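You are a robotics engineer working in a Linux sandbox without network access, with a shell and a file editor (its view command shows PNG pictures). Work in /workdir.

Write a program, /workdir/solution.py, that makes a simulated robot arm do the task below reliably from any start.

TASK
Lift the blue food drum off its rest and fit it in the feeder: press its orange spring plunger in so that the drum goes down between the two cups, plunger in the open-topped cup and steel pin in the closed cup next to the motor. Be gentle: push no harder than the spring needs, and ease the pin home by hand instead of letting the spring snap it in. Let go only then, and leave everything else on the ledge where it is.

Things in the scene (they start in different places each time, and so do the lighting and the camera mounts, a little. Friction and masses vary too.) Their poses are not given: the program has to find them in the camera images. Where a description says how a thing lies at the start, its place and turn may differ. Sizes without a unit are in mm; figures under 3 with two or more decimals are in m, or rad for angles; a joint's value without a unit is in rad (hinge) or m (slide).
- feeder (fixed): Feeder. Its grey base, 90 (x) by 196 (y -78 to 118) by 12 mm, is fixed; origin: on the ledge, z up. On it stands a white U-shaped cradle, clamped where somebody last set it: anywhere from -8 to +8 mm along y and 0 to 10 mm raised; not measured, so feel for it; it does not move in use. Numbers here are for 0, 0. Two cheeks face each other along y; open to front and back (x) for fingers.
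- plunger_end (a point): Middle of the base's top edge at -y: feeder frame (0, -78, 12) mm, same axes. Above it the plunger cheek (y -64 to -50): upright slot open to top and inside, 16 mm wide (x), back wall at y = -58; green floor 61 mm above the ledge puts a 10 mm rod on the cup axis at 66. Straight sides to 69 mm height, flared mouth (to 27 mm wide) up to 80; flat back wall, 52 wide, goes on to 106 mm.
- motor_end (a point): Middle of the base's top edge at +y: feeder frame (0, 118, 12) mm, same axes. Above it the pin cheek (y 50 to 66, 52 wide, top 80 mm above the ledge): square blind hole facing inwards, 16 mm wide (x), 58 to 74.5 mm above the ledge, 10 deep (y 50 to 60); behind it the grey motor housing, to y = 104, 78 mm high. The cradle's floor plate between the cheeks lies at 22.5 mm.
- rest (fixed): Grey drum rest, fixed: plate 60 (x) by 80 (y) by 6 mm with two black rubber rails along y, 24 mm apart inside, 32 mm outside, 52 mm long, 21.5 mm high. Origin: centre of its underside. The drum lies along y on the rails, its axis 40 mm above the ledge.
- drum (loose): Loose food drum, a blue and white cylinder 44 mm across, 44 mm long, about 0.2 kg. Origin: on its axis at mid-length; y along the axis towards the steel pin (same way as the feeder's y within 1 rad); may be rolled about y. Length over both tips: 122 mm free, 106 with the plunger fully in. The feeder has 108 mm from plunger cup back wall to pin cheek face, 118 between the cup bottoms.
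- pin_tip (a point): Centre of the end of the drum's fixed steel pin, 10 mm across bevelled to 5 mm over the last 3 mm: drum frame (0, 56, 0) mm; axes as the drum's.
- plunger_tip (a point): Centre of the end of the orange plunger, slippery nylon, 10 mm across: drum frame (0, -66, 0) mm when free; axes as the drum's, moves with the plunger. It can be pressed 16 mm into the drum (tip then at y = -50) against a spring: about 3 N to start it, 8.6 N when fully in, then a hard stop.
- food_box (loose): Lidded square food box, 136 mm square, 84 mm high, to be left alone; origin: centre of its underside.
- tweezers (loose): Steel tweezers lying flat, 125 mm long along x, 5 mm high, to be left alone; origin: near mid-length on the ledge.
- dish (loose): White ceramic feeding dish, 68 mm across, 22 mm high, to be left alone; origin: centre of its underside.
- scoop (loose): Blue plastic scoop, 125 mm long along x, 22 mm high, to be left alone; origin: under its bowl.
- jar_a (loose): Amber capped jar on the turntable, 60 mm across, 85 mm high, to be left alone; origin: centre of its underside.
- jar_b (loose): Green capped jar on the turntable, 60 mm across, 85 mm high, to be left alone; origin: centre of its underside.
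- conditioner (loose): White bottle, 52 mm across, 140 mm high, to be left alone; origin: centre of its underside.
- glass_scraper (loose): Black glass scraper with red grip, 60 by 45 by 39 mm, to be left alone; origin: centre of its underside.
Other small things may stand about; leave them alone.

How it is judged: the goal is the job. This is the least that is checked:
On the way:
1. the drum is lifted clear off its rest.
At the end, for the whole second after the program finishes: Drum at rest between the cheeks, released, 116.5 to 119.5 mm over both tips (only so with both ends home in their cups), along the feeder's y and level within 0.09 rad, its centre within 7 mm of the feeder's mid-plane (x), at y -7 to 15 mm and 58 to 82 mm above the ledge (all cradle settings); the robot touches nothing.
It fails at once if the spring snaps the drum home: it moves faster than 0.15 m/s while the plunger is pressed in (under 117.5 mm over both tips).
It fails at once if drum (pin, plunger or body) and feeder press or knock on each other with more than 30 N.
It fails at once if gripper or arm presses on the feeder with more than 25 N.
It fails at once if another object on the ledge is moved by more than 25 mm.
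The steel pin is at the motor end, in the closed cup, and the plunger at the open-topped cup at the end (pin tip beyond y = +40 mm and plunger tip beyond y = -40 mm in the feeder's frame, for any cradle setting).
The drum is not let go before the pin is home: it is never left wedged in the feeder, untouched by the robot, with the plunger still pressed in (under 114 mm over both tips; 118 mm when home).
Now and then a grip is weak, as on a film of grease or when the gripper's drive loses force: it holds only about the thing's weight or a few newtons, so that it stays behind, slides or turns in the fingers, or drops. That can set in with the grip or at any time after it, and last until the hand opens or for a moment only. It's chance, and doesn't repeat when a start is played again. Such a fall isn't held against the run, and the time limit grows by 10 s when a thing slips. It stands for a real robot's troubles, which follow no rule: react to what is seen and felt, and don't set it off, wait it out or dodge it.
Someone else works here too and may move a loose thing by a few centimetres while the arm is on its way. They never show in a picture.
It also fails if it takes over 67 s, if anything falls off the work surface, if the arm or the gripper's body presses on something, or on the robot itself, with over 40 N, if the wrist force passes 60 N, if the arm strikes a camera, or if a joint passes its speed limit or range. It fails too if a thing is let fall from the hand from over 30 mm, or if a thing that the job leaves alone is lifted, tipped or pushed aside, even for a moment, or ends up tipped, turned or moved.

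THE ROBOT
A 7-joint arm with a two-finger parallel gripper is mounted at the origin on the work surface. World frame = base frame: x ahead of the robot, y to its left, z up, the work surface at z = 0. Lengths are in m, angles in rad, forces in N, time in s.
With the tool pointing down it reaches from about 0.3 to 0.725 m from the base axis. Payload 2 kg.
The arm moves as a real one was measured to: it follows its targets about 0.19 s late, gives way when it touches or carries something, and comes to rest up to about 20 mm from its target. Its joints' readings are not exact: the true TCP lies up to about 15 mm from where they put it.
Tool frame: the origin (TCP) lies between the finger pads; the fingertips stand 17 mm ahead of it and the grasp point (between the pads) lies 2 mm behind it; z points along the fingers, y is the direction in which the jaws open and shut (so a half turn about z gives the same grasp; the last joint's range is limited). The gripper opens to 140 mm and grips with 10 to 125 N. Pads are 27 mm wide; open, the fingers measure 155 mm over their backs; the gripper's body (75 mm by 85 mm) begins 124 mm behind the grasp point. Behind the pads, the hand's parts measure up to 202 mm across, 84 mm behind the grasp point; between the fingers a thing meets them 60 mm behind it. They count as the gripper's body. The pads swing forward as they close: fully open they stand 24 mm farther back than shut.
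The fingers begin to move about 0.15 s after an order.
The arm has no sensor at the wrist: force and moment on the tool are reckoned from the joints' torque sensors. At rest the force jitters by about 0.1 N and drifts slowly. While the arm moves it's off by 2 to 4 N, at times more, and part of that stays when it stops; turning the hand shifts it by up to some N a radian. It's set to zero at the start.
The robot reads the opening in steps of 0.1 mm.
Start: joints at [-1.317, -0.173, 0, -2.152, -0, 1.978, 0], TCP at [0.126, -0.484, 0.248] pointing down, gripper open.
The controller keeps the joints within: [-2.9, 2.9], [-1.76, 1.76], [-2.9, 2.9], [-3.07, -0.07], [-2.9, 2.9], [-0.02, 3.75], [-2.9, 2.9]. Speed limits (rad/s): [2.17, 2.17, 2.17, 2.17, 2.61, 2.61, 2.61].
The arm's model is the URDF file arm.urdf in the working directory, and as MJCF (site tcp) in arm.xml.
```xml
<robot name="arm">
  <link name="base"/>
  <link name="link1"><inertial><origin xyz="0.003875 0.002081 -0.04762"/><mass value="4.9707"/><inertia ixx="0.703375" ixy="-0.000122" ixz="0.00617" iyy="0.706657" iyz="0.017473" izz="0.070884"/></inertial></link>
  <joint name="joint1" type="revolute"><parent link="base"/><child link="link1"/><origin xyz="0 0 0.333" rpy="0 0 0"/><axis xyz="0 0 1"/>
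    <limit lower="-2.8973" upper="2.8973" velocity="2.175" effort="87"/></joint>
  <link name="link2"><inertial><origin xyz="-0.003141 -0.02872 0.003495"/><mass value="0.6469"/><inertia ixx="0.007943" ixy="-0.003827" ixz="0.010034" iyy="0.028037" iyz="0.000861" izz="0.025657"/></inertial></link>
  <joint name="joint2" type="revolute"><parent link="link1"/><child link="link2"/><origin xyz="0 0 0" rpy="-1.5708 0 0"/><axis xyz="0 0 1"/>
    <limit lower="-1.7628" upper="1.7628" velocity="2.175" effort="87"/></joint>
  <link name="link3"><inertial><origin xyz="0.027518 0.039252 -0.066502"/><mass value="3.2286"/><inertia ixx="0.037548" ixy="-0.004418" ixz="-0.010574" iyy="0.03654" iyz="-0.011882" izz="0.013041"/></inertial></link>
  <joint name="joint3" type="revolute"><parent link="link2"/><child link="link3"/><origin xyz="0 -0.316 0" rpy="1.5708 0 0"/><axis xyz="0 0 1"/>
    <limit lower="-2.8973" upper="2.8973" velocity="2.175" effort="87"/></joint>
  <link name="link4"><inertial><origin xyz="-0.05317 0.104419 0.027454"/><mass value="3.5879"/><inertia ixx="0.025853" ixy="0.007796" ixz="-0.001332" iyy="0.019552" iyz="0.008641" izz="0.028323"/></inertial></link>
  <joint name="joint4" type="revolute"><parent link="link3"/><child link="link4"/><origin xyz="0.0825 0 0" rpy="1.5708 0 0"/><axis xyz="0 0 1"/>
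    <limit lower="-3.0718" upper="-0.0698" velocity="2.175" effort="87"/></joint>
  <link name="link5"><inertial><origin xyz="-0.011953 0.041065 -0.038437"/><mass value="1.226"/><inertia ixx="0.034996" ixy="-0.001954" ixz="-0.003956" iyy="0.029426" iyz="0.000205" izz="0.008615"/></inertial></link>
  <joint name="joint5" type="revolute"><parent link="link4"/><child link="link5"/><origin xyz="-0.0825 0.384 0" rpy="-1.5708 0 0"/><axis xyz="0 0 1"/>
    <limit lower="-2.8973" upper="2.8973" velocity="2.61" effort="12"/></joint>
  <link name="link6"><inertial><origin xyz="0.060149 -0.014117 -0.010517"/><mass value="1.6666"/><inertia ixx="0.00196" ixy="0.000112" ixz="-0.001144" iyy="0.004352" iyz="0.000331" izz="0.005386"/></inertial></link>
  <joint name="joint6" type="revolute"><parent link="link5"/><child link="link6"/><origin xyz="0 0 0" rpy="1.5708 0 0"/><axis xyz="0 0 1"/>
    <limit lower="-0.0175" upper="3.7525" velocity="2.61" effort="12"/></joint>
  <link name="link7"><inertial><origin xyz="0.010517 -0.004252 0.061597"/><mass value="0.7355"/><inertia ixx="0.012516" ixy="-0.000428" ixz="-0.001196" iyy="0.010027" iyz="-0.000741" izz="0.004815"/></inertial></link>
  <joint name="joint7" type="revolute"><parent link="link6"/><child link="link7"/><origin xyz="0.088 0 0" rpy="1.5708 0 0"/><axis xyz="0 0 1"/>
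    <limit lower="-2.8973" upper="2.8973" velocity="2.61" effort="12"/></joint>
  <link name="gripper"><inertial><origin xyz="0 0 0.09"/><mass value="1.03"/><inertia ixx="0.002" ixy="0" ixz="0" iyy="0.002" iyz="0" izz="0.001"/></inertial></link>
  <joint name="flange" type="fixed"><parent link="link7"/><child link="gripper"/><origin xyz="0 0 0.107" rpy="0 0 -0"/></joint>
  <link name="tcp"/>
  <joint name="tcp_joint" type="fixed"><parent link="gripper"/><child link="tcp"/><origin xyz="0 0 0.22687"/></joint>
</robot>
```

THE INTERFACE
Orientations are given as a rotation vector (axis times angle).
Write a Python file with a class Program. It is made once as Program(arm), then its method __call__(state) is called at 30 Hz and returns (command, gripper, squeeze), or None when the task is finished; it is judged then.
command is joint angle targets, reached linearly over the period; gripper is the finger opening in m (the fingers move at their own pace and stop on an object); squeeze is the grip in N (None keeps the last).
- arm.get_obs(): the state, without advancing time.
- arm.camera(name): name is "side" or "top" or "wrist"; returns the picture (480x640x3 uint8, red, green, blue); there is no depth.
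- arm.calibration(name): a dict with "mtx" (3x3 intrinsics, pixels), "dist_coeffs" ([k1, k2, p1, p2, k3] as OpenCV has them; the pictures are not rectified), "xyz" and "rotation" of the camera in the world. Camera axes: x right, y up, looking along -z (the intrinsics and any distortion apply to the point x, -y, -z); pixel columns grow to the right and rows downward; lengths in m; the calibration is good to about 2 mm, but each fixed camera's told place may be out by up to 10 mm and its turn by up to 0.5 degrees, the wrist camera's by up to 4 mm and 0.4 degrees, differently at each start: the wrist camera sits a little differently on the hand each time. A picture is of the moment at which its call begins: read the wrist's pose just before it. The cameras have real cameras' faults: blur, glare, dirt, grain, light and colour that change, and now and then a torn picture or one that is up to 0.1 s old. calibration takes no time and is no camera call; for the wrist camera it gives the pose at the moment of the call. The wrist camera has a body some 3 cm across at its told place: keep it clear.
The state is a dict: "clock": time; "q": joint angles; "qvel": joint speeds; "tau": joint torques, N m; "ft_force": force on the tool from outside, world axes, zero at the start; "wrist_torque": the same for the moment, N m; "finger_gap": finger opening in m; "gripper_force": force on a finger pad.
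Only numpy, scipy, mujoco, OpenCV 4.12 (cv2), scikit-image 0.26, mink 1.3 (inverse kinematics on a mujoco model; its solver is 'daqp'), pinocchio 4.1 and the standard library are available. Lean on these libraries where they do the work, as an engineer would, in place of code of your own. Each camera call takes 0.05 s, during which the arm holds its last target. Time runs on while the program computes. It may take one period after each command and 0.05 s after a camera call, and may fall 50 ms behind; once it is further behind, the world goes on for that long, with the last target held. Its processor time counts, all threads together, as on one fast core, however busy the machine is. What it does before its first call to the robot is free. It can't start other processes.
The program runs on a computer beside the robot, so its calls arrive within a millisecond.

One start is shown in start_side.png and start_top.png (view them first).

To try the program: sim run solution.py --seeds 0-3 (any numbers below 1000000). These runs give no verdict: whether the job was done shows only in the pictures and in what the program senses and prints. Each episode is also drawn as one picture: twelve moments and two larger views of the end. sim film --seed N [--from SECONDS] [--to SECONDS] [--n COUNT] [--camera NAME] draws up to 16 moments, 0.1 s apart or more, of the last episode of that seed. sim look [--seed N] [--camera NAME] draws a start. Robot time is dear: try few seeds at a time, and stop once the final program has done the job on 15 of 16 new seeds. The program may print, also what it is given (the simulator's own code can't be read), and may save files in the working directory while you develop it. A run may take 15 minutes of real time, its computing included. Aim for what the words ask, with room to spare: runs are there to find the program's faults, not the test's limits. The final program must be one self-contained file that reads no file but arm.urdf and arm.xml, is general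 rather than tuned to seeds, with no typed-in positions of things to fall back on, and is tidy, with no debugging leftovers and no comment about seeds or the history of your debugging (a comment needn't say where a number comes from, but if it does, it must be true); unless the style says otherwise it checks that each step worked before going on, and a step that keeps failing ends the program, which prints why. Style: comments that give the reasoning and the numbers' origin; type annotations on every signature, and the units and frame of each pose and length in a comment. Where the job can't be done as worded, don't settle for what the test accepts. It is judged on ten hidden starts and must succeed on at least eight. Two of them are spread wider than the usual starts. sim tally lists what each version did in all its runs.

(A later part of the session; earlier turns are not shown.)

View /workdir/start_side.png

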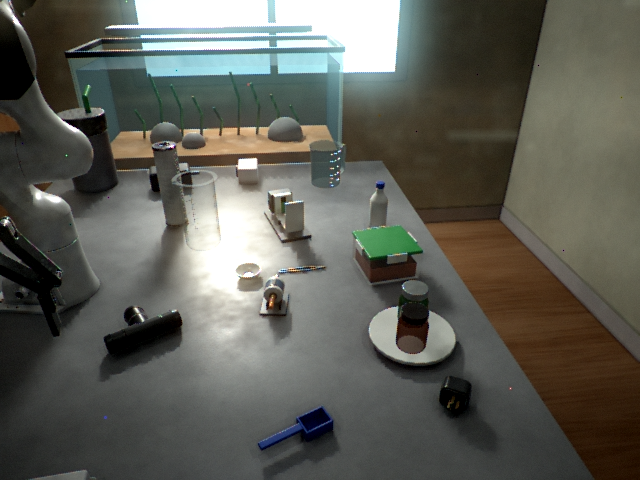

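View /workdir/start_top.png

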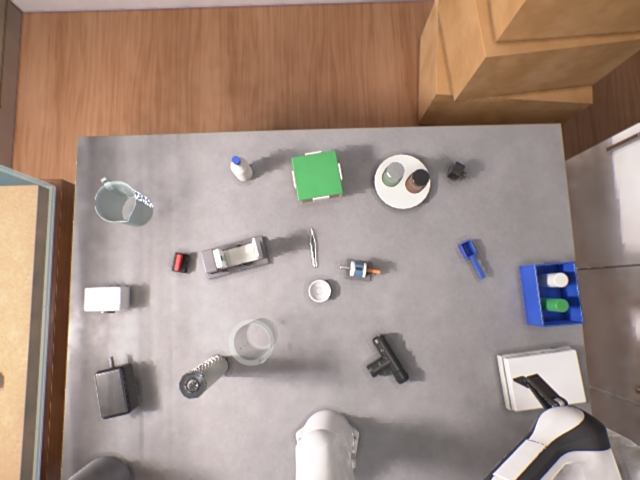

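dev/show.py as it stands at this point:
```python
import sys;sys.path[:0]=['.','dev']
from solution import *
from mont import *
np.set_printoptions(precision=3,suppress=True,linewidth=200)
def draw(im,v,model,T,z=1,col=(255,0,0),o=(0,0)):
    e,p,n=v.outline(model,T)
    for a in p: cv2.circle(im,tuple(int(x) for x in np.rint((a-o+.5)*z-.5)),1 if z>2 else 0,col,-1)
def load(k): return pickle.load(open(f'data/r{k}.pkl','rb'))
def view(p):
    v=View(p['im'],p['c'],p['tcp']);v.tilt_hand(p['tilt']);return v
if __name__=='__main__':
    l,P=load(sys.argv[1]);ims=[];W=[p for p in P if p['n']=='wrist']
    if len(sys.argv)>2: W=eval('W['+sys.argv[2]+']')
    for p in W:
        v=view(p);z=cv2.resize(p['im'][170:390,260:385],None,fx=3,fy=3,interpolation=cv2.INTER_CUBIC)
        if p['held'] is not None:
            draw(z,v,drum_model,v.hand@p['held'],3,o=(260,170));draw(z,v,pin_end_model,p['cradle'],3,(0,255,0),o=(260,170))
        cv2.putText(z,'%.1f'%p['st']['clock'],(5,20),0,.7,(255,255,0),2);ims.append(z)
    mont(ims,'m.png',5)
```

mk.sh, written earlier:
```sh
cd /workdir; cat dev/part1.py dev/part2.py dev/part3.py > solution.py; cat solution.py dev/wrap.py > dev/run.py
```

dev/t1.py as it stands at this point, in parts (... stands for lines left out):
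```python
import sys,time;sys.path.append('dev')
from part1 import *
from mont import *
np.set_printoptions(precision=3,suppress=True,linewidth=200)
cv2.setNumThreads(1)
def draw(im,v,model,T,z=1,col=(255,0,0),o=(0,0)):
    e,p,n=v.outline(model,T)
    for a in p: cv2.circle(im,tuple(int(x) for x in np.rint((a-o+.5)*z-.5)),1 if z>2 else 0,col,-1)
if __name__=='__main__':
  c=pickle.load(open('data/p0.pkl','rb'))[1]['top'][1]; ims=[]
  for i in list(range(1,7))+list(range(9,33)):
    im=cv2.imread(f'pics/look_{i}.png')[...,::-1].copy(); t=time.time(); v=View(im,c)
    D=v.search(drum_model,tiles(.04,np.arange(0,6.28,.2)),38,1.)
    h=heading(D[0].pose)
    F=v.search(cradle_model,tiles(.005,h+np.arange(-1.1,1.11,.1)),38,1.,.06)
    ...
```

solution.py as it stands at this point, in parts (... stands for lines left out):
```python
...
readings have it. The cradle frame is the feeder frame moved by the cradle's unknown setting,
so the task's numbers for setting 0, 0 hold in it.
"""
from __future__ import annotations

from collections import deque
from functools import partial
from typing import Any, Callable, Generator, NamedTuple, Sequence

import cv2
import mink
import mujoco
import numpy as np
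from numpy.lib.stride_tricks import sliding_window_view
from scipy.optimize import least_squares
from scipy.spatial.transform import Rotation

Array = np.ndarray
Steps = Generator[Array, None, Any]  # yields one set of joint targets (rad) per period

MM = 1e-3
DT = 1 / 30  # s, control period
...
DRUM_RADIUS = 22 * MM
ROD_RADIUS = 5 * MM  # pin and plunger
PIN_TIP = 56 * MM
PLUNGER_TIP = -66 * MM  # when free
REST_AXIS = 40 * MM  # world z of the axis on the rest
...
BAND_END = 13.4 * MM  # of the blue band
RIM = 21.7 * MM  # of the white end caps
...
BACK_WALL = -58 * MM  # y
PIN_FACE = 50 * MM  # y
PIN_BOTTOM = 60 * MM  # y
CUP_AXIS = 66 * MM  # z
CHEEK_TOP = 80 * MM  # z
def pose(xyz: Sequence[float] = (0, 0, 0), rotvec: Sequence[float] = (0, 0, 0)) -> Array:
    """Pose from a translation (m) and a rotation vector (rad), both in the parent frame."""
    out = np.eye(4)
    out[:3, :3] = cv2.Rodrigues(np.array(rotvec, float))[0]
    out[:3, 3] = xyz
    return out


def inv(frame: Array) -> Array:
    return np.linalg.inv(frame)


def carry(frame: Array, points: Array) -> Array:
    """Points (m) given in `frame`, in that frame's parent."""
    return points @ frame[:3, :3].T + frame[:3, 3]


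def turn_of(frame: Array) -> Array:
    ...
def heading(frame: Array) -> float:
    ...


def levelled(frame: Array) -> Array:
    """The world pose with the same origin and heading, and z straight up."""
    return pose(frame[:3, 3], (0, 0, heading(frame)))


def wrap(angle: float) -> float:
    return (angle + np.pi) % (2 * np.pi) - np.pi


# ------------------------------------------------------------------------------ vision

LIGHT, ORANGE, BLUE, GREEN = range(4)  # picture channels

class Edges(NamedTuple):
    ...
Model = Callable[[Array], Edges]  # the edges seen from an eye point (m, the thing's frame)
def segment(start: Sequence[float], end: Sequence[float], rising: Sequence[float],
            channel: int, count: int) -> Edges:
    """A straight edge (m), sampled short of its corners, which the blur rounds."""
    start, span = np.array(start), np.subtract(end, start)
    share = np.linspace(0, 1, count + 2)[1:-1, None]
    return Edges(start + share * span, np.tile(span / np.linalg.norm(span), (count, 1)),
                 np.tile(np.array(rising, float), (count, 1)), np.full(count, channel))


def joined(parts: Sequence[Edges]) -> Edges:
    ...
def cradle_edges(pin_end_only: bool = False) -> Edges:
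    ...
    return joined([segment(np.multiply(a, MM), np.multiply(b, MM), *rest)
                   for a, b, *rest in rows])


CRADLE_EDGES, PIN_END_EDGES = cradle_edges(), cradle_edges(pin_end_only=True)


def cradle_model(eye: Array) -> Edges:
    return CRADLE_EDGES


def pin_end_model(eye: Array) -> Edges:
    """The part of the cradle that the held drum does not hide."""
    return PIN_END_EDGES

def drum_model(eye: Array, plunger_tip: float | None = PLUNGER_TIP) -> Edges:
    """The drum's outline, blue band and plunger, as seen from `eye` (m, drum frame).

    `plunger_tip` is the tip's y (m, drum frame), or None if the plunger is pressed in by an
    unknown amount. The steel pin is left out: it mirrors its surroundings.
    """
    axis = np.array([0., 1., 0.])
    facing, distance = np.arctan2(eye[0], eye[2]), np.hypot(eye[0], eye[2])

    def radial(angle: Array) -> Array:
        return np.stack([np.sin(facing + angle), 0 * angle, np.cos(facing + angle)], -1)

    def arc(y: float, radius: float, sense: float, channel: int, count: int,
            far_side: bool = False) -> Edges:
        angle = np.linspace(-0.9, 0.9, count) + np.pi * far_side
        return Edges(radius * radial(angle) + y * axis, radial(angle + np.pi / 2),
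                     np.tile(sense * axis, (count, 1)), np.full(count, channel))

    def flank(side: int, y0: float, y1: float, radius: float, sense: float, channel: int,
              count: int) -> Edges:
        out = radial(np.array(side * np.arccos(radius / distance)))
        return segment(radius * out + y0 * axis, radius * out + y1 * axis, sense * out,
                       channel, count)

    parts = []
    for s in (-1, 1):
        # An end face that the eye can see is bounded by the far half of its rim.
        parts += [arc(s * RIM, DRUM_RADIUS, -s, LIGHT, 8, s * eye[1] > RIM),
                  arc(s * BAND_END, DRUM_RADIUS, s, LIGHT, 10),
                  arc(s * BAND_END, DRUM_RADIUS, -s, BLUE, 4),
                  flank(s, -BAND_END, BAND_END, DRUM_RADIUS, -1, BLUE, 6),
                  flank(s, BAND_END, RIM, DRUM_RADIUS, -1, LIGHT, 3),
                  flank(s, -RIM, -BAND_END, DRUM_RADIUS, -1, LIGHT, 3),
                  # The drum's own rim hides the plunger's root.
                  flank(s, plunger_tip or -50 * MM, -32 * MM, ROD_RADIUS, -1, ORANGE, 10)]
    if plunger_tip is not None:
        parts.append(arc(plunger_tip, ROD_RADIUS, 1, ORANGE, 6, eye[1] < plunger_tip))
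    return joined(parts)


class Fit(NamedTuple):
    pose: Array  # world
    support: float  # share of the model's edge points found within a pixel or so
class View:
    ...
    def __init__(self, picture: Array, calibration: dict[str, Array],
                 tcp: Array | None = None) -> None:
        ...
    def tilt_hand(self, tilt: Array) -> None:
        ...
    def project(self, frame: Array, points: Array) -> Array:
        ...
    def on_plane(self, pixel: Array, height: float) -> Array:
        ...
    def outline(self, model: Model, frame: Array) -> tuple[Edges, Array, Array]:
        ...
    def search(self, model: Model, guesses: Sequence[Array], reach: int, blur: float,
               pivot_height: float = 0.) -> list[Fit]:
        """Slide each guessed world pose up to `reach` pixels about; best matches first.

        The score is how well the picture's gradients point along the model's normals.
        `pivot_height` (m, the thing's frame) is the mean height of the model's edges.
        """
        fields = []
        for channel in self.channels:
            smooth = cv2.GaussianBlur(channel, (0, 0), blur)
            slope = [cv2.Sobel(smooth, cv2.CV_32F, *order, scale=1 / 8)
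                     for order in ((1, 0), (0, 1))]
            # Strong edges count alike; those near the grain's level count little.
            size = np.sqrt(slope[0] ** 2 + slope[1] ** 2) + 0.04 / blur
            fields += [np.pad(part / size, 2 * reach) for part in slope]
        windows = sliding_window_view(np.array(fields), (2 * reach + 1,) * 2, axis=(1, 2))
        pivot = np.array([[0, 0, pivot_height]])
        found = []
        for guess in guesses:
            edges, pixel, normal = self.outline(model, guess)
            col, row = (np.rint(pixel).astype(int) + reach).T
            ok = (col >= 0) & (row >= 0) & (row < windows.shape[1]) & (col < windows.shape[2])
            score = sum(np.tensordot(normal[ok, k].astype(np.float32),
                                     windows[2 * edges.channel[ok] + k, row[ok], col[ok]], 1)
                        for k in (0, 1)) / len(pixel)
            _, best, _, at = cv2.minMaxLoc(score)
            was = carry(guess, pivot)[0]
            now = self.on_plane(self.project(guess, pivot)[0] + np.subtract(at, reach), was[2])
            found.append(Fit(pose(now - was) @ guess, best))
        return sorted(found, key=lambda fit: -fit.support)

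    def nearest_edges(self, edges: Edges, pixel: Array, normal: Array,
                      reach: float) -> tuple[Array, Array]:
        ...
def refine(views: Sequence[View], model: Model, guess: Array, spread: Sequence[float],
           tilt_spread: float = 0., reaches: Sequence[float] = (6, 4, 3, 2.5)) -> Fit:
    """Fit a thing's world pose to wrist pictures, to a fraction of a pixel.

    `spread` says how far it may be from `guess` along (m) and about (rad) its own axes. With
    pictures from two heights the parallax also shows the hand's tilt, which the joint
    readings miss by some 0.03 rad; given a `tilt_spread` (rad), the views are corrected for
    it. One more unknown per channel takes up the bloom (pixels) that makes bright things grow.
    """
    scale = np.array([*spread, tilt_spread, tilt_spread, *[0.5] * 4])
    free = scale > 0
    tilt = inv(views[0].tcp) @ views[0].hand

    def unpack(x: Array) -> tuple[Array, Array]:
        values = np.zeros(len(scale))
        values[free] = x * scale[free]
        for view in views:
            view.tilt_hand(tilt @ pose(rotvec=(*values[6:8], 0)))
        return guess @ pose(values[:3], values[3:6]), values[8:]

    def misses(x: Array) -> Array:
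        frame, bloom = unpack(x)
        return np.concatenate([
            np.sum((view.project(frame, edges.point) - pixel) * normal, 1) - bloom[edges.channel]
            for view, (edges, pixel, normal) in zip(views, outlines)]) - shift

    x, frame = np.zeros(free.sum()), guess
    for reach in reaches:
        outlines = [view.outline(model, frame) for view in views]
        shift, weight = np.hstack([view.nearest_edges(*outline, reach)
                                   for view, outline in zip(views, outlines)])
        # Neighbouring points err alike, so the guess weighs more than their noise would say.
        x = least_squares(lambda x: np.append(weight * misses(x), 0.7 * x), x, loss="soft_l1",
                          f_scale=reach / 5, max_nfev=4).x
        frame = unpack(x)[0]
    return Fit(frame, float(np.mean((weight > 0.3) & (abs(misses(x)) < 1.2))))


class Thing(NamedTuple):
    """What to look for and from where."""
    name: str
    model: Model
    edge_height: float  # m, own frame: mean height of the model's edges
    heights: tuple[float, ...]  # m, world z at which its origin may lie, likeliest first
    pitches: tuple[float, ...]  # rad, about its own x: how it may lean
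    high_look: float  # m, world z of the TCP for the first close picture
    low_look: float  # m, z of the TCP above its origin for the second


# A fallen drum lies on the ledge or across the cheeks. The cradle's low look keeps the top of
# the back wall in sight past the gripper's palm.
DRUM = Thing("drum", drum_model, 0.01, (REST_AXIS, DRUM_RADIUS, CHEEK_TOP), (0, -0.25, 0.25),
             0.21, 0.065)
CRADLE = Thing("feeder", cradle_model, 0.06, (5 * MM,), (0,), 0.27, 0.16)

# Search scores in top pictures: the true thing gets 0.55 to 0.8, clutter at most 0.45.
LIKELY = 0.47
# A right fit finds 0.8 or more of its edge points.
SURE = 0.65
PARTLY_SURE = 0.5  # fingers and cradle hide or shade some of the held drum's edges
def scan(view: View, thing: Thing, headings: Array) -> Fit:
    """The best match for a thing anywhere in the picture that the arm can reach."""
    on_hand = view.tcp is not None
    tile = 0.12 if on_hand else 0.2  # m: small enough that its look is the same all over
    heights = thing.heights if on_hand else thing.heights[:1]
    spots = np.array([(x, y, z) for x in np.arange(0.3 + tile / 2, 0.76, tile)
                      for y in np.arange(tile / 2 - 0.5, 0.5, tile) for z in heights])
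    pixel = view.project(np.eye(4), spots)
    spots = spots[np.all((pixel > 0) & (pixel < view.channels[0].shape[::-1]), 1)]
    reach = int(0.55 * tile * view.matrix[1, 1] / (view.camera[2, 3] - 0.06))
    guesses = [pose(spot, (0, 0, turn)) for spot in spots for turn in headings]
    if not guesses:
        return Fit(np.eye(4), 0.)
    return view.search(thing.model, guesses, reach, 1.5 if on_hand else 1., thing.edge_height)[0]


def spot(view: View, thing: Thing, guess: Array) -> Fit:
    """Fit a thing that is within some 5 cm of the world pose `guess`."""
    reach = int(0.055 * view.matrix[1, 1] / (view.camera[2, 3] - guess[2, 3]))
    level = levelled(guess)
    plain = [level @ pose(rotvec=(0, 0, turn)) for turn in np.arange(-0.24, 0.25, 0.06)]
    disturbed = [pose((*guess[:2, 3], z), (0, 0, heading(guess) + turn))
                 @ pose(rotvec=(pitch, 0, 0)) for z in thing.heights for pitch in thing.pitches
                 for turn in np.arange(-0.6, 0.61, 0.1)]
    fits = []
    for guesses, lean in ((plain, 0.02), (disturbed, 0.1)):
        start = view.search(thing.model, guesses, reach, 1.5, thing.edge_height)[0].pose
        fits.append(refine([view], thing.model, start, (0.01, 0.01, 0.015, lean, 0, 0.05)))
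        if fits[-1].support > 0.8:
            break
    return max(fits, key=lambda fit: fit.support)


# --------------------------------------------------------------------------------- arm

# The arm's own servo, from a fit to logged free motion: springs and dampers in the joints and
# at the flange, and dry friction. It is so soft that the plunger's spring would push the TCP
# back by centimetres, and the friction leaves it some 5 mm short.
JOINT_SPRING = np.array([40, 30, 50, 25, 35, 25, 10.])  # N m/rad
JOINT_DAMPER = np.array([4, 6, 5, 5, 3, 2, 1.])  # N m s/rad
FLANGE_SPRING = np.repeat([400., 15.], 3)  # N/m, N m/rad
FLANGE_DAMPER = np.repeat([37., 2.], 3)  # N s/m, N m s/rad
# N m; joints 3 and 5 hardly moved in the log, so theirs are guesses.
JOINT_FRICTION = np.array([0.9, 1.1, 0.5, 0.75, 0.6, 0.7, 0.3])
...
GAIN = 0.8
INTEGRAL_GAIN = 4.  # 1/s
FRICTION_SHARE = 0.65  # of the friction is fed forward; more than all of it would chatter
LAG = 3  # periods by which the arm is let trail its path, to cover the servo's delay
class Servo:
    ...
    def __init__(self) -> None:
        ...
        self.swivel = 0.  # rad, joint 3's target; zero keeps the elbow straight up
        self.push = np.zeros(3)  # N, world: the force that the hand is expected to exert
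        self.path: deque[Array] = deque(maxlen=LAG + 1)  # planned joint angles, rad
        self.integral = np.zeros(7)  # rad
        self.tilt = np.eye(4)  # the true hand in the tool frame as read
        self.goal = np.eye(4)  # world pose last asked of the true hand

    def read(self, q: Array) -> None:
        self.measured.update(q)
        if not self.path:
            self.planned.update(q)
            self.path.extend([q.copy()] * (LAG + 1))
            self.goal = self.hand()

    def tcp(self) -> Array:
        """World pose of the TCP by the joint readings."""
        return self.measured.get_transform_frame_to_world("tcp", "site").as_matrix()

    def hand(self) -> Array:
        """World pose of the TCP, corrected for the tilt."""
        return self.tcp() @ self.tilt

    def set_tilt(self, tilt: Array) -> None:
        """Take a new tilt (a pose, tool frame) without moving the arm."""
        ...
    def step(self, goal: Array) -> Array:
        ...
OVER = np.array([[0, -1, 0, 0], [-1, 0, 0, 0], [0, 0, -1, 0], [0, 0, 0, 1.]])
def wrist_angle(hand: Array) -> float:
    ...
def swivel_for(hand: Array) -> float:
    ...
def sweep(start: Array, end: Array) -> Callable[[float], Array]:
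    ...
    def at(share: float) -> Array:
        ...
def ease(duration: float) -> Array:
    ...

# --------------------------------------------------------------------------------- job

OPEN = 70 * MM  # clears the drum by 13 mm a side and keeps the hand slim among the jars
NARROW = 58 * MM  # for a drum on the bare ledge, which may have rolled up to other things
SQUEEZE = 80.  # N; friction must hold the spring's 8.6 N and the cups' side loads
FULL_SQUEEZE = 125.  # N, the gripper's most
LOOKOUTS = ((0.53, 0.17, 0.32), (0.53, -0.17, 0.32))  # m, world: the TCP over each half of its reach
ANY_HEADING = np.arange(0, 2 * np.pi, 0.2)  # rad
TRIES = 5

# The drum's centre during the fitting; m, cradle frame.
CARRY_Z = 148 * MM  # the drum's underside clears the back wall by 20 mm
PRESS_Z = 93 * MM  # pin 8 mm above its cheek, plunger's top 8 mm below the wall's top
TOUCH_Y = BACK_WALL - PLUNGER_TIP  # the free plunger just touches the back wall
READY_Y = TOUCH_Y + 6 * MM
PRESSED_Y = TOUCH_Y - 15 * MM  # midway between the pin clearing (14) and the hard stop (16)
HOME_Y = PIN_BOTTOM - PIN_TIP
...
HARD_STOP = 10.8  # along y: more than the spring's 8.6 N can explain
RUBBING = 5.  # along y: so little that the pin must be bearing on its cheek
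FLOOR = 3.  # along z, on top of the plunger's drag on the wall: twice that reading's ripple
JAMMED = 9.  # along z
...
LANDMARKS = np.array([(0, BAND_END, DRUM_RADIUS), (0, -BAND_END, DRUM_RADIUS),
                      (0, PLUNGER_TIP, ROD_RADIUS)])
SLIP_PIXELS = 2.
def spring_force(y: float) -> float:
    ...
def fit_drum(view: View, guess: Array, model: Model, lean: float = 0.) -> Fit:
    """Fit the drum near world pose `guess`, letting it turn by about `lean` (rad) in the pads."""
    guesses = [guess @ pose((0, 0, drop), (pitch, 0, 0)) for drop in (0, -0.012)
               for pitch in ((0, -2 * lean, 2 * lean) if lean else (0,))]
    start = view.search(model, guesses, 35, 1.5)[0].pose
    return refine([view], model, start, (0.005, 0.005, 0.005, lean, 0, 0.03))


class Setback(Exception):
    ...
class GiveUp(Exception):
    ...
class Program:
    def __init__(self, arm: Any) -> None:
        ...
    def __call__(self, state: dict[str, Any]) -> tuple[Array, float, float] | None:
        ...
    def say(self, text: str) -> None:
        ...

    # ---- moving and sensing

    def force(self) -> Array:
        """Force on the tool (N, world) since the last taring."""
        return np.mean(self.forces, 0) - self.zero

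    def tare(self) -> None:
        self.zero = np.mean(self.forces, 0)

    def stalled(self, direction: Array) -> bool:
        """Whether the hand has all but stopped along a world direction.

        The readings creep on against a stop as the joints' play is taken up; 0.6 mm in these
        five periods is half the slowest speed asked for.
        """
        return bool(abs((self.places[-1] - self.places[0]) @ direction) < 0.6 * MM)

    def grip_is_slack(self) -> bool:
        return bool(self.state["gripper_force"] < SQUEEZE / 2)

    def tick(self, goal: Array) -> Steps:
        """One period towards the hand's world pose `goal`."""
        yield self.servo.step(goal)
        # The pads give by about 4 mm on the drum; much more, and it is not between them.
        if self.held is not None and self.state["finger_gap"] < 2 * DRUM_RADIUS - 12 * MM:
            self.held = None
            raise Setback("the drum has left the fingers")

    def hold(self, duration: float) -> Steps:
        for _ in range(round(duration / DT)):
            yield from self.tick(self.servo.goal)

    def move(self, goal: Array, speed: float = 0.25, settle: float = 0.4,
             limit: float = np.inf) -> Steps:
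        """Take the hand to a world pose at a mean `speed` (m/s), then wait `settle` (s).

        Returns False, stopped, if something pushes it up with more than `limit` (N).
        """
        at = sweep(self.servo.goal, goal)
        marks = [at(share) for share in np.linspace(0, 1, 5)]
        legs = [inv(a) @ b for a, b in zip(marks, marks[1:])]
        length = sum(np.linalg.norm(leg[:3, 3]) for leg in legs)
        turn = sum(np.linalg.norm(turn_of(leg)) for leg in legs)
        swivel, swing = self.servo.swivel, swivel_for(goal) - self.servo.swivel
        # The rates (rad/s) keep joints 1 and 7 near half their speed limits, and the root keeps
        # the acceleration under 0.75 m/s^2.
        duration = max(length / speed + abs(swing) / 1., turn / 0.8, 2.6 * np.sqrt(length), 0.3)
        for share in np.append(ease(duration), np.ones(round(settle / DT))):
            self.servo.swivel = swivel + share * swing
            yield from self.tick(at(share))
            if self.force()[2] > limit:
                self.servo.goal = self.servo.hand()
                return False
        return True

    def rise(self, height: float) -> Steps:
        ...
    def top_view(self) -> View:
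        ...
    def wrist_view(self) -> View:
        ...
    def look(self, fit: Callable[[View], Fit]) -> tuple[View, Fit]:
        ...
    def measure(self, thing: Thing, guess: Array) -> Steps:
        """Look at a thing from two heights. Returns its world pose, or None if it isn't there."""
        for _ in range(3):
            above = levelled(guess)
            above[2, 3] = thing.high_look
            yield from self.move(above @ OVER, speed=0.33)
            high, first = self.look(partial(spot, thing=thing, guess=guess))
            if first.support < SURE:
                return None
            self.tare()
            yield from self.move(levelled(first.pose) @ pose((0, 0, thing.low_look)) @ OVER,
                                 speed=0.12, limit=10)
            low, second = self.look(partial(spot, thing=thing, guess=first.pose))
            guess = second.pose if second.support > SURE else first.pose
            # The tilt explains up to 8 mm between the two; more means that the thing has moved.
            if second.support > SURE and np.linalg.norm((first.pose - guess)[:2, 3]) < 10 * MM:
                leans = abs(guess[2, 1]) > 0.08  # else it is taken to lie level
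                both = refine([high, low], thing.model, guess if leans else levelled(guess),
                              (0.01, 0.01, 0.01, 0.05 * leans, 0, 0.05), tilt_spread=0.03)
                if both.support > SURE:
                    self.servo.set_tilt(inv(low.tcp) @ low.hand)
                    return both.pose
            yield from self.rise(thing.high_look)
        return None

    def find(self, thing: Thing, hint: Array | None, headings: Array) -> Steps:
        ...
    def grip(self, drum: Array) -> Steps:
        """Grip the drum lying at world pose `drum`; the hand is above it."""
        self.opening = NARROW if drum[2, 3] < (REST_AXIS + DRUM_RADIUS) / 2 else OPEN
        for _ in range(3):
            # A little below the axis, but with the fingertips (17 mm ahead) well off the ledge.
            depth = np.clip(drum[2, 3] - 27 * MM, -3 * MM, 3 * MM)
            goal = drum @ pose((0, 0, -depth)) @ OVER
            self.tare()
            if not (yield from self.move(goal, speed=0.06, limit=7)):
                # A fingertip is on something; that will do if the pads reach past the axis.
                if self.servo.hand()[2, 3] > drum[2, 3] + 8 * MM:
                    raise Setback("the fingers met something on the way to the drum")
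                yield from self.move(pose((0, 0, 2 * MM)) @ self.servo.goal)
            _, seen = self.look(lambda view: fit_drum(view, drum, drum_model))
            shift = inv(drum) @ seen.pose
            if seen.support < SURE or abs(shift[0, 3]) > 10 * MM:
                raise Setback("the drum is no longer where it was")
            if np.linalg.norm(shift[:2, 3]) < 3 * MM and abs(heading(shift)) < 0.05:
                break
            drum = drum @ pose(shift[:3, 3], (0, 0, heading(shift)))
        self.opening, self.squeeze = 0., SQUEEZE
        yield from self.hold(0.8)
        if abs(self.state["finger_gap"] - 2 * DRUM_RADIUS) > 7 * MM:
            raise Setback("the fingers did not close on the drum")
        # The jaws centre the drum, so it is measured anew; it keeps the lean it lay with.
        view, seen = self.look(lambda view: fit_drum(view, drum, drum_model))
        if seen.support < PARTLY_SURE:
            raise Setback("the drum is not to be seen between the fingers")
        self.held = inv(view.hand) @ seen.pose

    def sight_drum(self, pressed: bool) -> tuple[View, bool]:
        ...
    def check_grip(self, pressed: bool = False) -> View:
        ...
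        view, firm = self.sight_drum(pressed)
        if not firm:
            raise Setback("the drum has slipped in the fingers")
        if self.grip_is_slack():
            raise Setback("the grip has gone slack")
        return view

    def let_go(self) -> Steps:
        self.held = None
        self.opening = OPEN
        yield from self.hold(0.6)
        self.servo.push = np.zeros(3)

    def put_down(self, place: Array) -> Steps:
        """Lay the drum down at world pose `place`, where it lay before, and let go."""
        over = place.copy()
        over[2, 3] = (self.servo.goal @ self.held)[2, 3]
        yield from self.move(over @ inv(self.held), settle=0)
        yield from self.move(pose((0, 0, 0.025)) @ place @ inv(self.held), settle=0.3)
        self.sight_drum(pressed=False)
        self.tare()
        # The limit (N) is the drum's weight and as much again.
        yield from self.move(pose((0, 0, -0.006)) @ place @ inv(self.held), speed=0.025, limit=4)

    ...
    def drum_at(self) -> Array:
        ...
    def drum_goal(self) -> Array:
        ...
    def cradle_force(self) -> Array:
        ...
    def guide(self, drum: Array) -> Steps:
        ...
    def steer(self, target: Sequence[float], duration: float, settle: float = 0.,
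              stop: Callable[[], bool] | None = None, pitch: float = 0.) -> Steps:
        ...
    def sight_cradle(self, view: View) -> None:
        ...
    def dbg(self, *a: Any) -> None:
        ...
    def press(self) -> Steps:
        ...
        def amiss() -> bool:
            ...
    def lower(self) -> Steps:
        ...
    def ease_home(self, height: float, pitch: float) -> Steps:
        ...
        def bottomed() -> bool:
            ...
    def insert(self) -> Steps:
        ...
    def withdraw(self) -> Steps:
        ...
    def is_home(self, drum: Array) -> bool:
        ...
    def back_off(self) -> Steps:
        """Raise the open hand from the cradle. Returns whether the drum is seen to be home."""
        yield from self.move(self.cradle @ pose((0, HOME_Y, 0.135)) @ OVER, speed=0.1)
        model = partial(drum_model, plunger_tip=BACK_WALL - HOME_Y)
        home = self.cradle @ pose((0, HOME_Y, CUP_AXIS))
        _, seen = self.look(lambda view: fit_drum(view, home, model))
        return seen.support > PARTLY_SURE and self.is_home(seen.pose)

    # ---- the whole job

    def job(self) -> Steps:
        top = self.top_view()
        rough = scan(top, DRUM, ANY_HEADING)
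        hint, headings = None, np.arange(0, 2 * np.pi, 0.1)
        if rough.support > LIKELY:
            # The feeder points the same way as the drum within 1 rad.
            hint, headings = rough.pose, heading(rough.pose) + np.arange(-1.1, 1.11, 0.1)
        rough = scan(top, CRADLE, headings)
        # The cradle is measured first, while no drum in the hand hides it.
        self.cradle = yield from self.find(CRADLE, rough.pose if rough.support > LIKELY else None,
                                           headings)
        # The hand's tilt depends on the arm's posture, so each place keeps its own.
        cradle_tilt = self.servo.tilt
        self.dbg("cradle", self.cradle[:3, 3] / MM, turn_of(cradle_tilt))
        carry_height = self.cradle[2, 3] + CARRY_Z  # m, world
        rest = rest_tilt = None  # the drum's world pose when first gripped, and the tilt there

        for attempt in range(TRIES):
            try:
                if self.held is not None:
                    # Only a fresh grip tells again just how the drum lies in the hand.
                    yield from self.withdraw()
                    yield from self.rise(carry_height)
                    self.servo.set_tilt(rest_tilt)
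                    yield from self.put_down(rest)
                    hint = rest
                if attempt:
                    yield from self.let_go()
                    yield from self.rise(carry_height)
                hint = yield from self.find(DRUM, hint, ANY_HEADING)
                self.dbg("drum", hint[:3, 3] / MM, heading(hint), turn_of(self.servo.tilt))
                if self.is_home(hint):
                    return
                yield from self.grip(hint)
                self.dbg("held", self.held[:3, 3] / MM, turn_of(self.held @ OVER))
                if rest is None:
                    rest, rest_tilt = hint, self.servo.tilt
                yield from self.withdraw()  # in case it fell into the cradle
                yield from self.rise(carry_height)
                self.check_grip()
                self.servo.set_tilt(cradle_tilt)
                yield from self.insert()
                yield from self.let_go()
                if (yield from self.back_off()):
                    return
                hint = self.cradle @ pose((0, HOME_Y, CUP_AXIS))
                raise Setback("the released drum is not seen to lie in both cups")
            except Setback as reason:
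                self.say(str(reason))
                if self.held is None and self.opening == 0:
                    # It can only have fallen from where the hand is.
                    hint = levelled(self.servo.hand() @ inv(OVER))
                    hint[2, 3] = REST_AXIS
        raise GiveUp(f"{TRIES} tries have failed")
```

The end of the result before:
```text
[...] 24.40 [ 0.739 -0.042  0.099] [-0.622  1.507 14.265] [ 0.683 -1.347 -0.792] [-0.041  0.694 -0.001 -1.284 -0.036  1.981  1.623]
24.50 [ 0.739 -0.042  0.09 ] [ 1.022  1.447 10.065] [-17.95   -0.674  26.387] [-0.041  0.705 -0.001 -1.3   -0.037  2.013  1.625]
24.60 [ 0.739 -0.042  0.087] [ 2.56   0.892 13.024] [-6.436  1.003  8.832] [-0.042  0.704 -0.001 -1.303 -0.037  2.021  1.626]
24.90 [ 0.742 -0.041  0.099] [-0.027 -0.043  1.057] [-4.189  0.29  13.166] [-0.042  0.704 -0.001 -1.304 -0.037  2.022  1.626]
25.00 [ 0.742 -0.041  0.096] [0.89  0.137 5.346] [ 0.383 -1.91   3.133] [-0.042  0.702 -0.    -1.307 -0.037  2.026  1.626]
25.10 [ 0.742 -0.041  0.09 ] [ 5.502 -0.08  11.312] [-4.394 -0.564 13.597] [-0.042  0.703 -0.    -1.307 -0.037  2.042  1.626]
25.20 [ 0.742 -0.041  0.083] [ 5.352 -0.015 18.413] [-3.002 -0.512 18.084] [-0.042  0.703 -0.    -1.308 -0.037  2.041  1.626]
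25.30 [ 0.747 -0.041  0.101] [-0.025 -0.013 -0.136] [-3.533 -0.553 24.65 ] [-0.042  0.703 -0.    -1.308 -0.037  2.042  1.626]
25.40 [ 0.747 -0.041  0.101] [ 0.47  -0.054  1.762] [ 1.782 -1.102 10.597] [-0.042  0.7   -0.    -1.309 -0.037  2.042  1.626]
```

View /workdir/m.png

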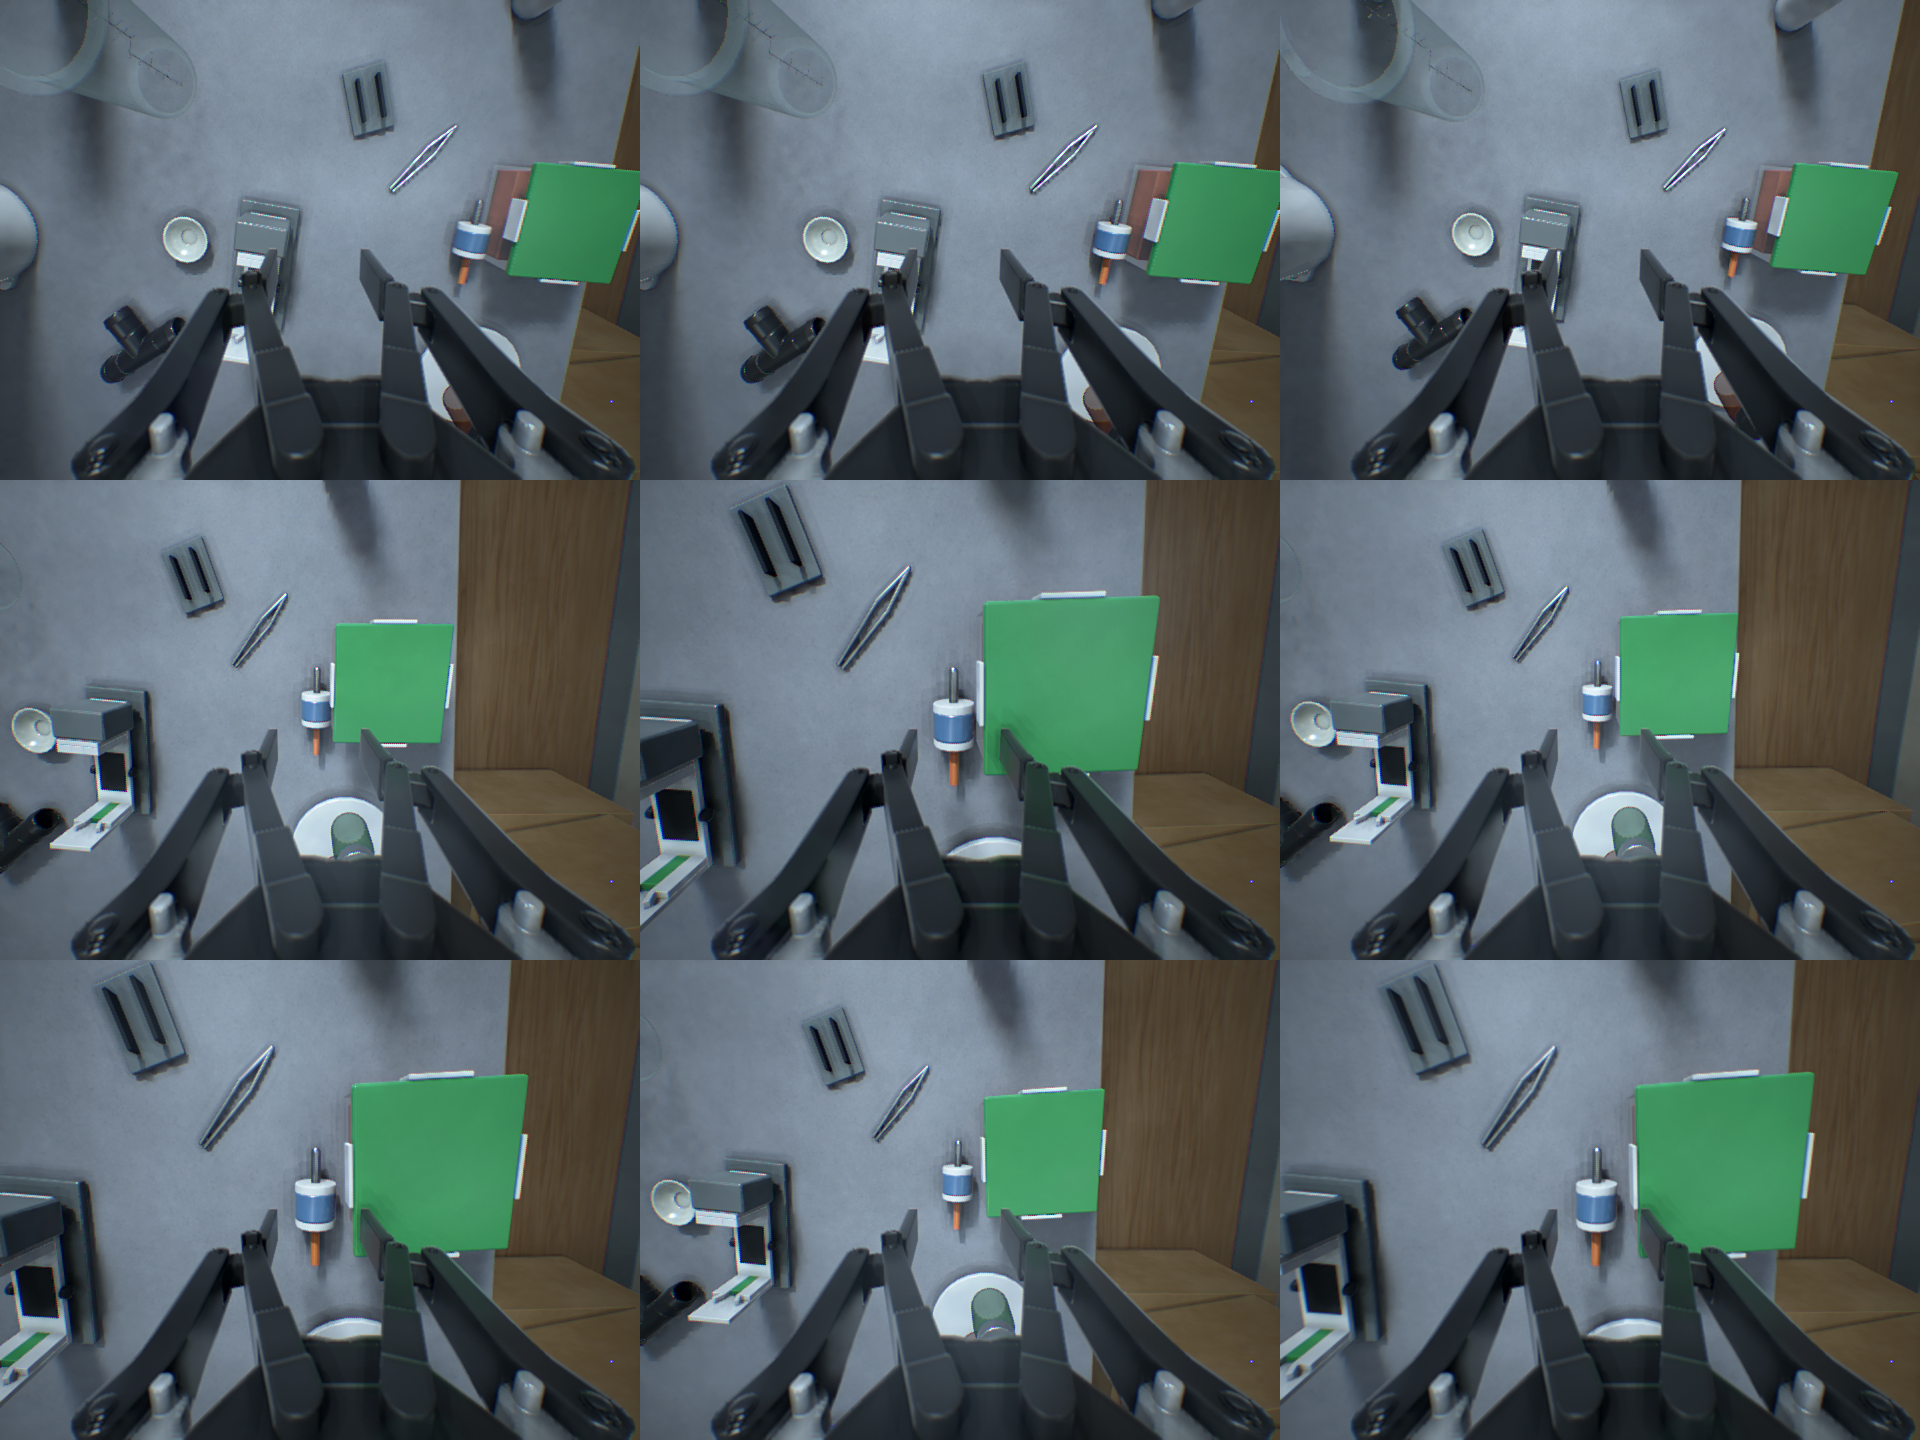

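```bash
cd /workdir; python - <<'E'
import re
def edit(f,pairs):
    s=open(f).read()
    for a,b in pairs:
        assert s.count(a)>=1,(f,a); s=s.replace(a,b)
    open(f,'w').write(s)
edit('dev/part1.py',[
('''def inv(frame: Array) -> Array:
    return np.linalg.inv(frame)


''',''),
("from numpy.lib.stride_tricks import sliding_window_view\n","from numpy.lib.stride_tricks import sliding_window_view\nfrom numpy.linalg import inv\n"),
('def wrap(angle: float) -> float:\n','def wrap(angle: float) -> float:\n    """The same angle (rad) within -pi to pi."""\n'),
('def cradle_model(eye: Array) -> Edges:\n','def cradle_model(eye: Array) -> Edges:\n    """The cradle\'s edges; they are the same from every `eye` that is used."""\n'),
("    support: float  # share of the model's edge points found within a pixel or so","    support: float  # up to 1: how much of the model's outline the picture bears out"),
("pivot_height: float = 0.) -> list[Fit]:","pivot_height: float = 0.) -> Fit:"),
("about; best matches first.","about; returns the best match."),
("        `pivot_height` (m,","        `blur` (pixels) widens the edges to allow for the guesses' coarse steps.\n        `pivot_height` (m,"),
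("return sorted(found, key=lambda fit: -fit.support)",'return max(found, key=attrgetter("support"))'),
("from typing import","from operator import attrgetter\nfrom typing import"),
("        def radial","        def radial") if 0 else ("    def radial(angle: Array) -> Array:\n",'    def radial(angle: Array) -> Array:\n        """Directions from the axis, `angle` (rad) round from the one towards the eye."""\n'),
("            far_side: bool = False) -> Edges:\n",'            far_side: bool = False) -> Edges:\n        """Part of a ring at `y` (m); the channel rises towards `sense` * y."""\n'),
("              count: int) -> Edges:\n        out",'              count: int) -> Edges:\n        """A cylinder\'s side from `y0` to `y1` (m); the channel rises outwards if `sense` > 0."""\n        out'),
("# The drum's own rim hides the plunger's root.","# The rim hides the plunger's root; at -50 mm it is fully in."),
])
edit('dev/part2.py',[
("thing.edge_height)[0].pose","thing.edge_height).pose"),("thing.edge_height)[0]","thing.edge_height)"),
("key=lambda fit: fit.support",'key=attrgetter("support")'),
('''    x, frame = np.zeros(free.sum()), guess
''','''    def residuals(x: Array) -> Array:
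        # Neighbouring points err alike, so the guess weighs more than their noise would say.
        return np.append(weight * misses(x), 0.7 * x)

    x, frame = np.zeros(free.sum()), guess  # x is in units of `scale`
'''),
('''        # Neighbouring points err alike, so the guess weighs more than their noise would say.
        x = least_squares(lambda x: np.append(weight * misses(x), 0.7 * x), x, loss="soft_l1",
                          f_scale=reach / 5, max_nfev=4).x
''','''        x = least_squares(residuals, x, loss="soft_l1", f_scale=reach / 5, max_nfev=4).x
'''),
("takes up the bloom (pixels) that makes bright things grow.\n","takes up the bloom (pixels) that makes bright things\n    grow. Edges are sought within each of `reaches` (pixels) in turn.\n"),
('''    def unpack(x: Array) -> tuple[Array, Array]:
''','''    def unpack(x: Array) -> tuple[Array, Array]:
        """Tilt the views as `x` says; returns the thing's world pose and the blooms."""
'''),
('''    def misses(x: Array) -> Array:
''','''    def misses(x: Array) -> Array:
        """How far (pixels) each model point lies from the edge found for it."""
'''),
("0.21, 0.065)","0.22, 0.075)"),
('''# The arm's own servo, from a fit to logged free motion: springs and dampers in the joints and
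# at the flange, and dry friction. It is so soft that the plunger's spring would push the TCP
# back by centimetres, and the friction leaves it some 5 mm short.''','''# The arm's own servo, as round values that match its logged free motion: springs and dampers
# in the joints and at the flange, and dry friction. It is so soft that the plunger's spring
# would push the TCP back by centimetres, and the friction leaves it some 5 mm short.'''),
('''    def read(self, q: Array) -> None:
        self.measured.update(q)
        if not self.path:
            self.planned.update(q)
            self.path.extend([q.copy()] * (LAG + 1))
            self.goal = self.hand()
''','''    def read(self, q: Array) -> None:
        """Take in the joint readings (rad)."""
        self.measured.update(q)
        if not self.path:
            self.halt()

    def halt(self) -> None:
        """Drop the rest of the path and start afresh from where the arm is."""
        self.planned.update(self.measured.q)
        self.path.extend([self.measured.q.copy()] * (LAG + 1))
        self.goal = self.hand()
'''),
('''    """The best match for a thing anywhere in the picture that the arm can reach."""''','''    """The best match for a thing, at `headings` (rad, world), anywhere in reach and in view."""'''),
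('''    """Fit a thing that is within some 5 cm of the world pose `guess`."""''','''    """Fit a thing that is within some 5 cm of the world pose `guess`.

    It is first taken to lie much as guessed; failing that, to have been turned or dropped.
    """'''),
])
s=open('dev/part2.py').read()
edit('dev/part3.py',[
("35, 1.5)[0].pose","35, 1.5).pose"),
("self.look(lambda view: fit_drum(view, drum, drum_model))","self.look(partial(fit_drum, guess=drum, model=drum_model))"),
("self.look(lambda view: fit_drum(view, home, model))","self.look(partial(fit_drum, guess=home, model=model))"),
('''                self.servo.goal = self.servo.hand()
                return False''','''                self.servo.halt()
                yield from self.move(pose((0, 0, 2 * MM)) @ self.servo.goal, settle=0.2)
                return False'''),
("Returns False, stopped, if something pushes it up with more than `limit` (N).","If something pushes it up with more than `limit` (N), it backs off and returns False."),
('''            self.tare()
            yield from self.move(levelled(first.pose) @ pose((0, 0, thing.low_look)) @ OVER,
                                 speed=0.12, limit=10)
''','''            above = levelled(first.pose)
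            above[2, 3] = max(above[2, 3] + thing.low_look, LOWEST_LOOK)
            self.tare()
            yield from self.move(above @ OVER, speed=0.12, limit=10)
'''),
("ANY_HEADING =","LOWEST_LOOK = 0.115  # m, world z of the TCP: the fingertips stay above the food box's lid\nANY_HEADING ="),
('''            if not (yield from self.move(goal, speed=0.06, limit=7)):
                # A fingertip is on something; that will do if the pads reach past the axis.
                if self.servo.hand()[2, 3] > drum[2, 3] + 8 * MM:
                    raise Setback("the fingers met something on the way to the drum")
                yield from self.move(pose((0, 0, 2 * MM)) @ self.servo.goal)
''','''            arrived = yield from self.move(goal, speed=0.05, limit=6)
            # A fingertip may stop on something; that will do if the pads reach past the axis.
            if not arrived and self.servo.hand()[2, 3] > drum[2, 3] + 10 * MM:
                raise Setback(BLOCKED)
'''),
("TRIES = 5\n",'TRIES = 5\nBLOCKED = "something is in the way of the fingers beside the drum"\n'),
("LOOKOUTS = ((0.53, 0.17, 0.32), (0.53, -0.17, 0.32))  # m, world: the TCP over each half of its reach","LOOKOUTS = ((0.53, 0.17, 0.32), (0.53, -0.17, 0.32))  # m, world: over each half of the reach"),
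('''        for attempt in range(TRIES):
''','''        setbacks: list[str] = []
        while True:
'''),
("tilt there\n\n","tilt there\n"),
('''                if attempt:
                    yield from self.let_go()
                    yield from self.rise(carry_height)
''','''                if setbacks:
                    yield from self.let_go()
                    yield from self.rise(carry_height)
                # Feeling for a blocked drum again and again would only disturb what blocks it.
                if len(setbacks) >= TRIES or setbacks.count(BLOCKED) >= 2:
                    raise GiveUp(f"{len(setbacks)} tries failed; the last because {setbacks[-1]}")
'''),
('''                self.say(str(reason))
''','''                setbacks.append(str(reason))
                self.say(setbacks[-1])
'''),
('''        raise GiveUp(f"{TRIES} tries have failed")
''',''),
("abs(swing) / 1.","abs(swing)"),
("        # The rates (rad/s) keep joints 1 and 7 near half their speed limits, and the root keeps\n        # the acceleration under 0.75 m/s^2.","        # 1 rad/s for the elbow and 0.8 rad/s for the hand keep the joints well under their\n        # speed limits; the root keeps the acceleration under 0.75 m/s^2."),
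("    def tare(self) -> None:\n",'    def tare(self) -> None:\n        """Zero the force; its error changes with every large move."""\n'),
("    def grip_is_slack(self) -> bool:\n",'    def grip_is_slack(self) -> bool:\n        """Whether the gripper\'s drive has lost force."""\n'),
("    def hold(self, duration: float) -> Steps:\n",'    def hold(self, duration: float) -> Steps:\n        """Keep the hand where it was last sent for `duration` (s)."""\n'),
("    def let_go(self) -> Steps:\n",'    def let_go(self) -> Steps:\n        """Open the hand, keeping the arm\'s load as it is until the fingers are clear."""\n'),
("where it lay before, and let go.","where it lay before; it is still held."),
("    def job(self) -> Steps:\n",'    def job(self) -> Steps:\n        """Measure the cradle, then fetch and fit the drum, starting over after a setback."""\n'),
("# The limit (N) is the drum's weight and as much again.","# It aims 6 mm low and stops at 4 N: the drum's weight and as much again."),
])
# the debugging hooks live on only in the dev build
open('dev/mk.sh','w').write('''cd /workdir; cat dev/part1.py dev/part2.py dev/part3.py > dev/full.py; cat dev/full.py dev/wrap.py > dev/run.py
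python - <<'X'
s=open('dev/full.py').read()
s=s.replace("    def dbg(self, *a: Any) -> None:\\n        pass\\n\\n","").replace("felt = yield from self.steer((0, HOME_Y","yield from self.steer((0, HOME_Y")
open('solution.py','w').write(''.join(l for l in s.splitlines(True) if 'self.dbg(' not in l))
X
''')
E
sh dev/mk.sh; cat dev/run.py dev/inject.py > dev/runi.py; awk 'length>100{print FILENAME": "FNR}' solution.py
cat > dev/t1b.py <<'E'
from show import *
c=pickle.load(open('data/p0.pkl','rb'))[1]['top'][1];o=[]
for i in list(range(1,7))+list(range(9,33)):
    v=View(cv2.imread(f'pics/look_{i}.png')[...,::-1].copy(),c);d=scan(v,DRUM,ANY_HEADING);f=scan(v,CRADLE,heading(d.pose)+np.arange(-1.1,1.11,.1));o.append((d.support,f.support))
print(np.sort(np.array(o).T).round(2))
E
python dev/t1b.py
for p in "drop0.1 8" "drop1.55 10"; do set -- $p; echo $1 > dev/fault; sim run dev/runi.py --seeds $2 | grep -v -e ' cradle [01]\.' ; done
```

```text
[[0.55 0.59 0.6  0.62 0.62 0.65 0.65 0.66 0.66 0.67 0.68 0.69 0.71 0.71 0.72 0.73 0.73 0.73 0.73 0.73 0.73 0.74 0.74 0.74 0.74 0.74 0.75 0.75 0.76 0.78]
 [0.33 0.58 0.59 0.62 0.62 0.64 0.64 0.64 0.65 0.66 0.67 0.67 0.69 0.69 0.7  0.7  0.7  0.71 0.71 0.72 0.74 0.74 0.75 0.75 0.75 0.76 0.76 0.77 0.78 0.83]]
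seed 8: ran (48.65 s, 3.88 s of it while the program computed)
  peaks (forces smoothed over 0.04 s; joint_speed as a share of its limit): {'wrist_N': 9.11, 'joint_speed': 0.9}
  printed:
    5.5 cradle [558.669 262.933  11.835] [-0.014 -0.029 -0.   ]
    9.1 drum [ 600.644 -198.712   41.216] 0.02 [ 0.01  -0.034  0.   ]
    9.1 final [ -59.804 -463.676  -36.619]
    12.0 held [ 0.827  2.228 -2.529] [-0.004 -0.001 -0.   ]
    13.1 drum 0.88 1.28
     13.7 s  the drum has left the fingers
    25.6 drum [424.683   1.213  24.198] -1.81 [-0.031 -0.002 -0.   ]
    25.6 final [-187.883 -230.163  -53.638]
    28.9 held [1.206 1.888 1.57 ] [-0.004  0.001 -0.007]
    30.1 drum 0.79 0.23
    35.5 drum 0.86 0.66
    37.1 drum 0.87 1.02
    37.1    at [-1.436 13.362 92.583] [-1.984 -7.263  0.02 ]
    39.3 drum 0.83 0.52
    39.3    at [ 0.419 -4.265 92.275] [ 0.052  8.751 -3.314]
    42.4 floor [ 0.03  -6.806 64.145] [-1.505  8.427  2.977]
    42.9 drum 0.85 0.61
    42.9    at [ 0.327 -6.75  64.272] [-1.204  8.39   2.489]
    45.1 home True [ 0.173  4.627 65.093] [ 0.872 -0.267 -0.703]
    45.4 drum 0.86 0.57
    45.4    at [-0.216  3.73  65.097] [ 0.502  0.511 -1.81 ]
    47.2 final [-0.505 -1.878 -5.776]
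     47.2 s  done: the drum is in the feeder
    log 47868
seed 8 drawn, picture: /workdir/pics/film_18_8.png
1 run
seed 10: ran (36.91 s, 2.11 s of it while the program computed)
  peaks (forces smoothed over 0.04 s; joint_speed as a share of its limit): {'wrist_N': 8.59, 'joint_speed': 0.78}
  printed:
    5.0 cradle [560.029 177.763   8.761] [-0.018 -0.019 -0.   ]
    8.5 drum [ 561.452 -196.815   37.954] 0.23 [ 0.018 -0.031  0.   ]
    8.5 final [  83.814 -369.083  -36.806]
    11.6 held [ 0.669  3.456 -2.113] [-0.008 -0.005  0.008]
    12.6 drum 0.82 0.88
    14.4 drum 0.87 13.71
    14.4 drum 0.61 44.63
     14.4 s  the drum has slipped in the fingers
     14.7 s  the drum has left the fingers
    17.9 drum [561.101 187.648  65.431] -0.47 [-0.023 -0.038  0.   ]
    17.9 final [-1.13   5.878 -9.33 ]
    21.6 held [ 1.517  3.358 -0.937] [-0.003  0.001 -0.011]
    22.5 drum 0.84 1.54
    23.4 drum 0.84 2.75
    23.4 drum 0.85 1.62
    25.0 drum 0.90 0.85
    25.0    at [-1.881 12.45  91.794] [ 0.07   0.232 -1.252]
    27.2 drum 0.86 0.54
    27.2    at [ 0.626 -4.677 92.702] [-0.96   6.862 -2.407]
    31.0 floor [ 0.208 -6.41  60.229] [-0.653  7.478  3.914]
    31.5 drum 0.85 0.51
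    31.5    at [ 0.647 -6.352 60.242] [-1.365  7.737  4.208]
    33.3 home True [ 0.05   2.97  60.858] [ 0.654 -0.047  0.224]
    33.6 drum 0.85 0.46
    33.6    at [-0.451  2.238 60.725] [ 0.943 -0.794  0.075]
    35.5 final [-1.194 -0.592 -2.9  ]
     35.5 s  done: the drum is in the feeder
    log 53114
seed 10 drawn, picture: /workdir/pics/film_19_10.png
1 run
```

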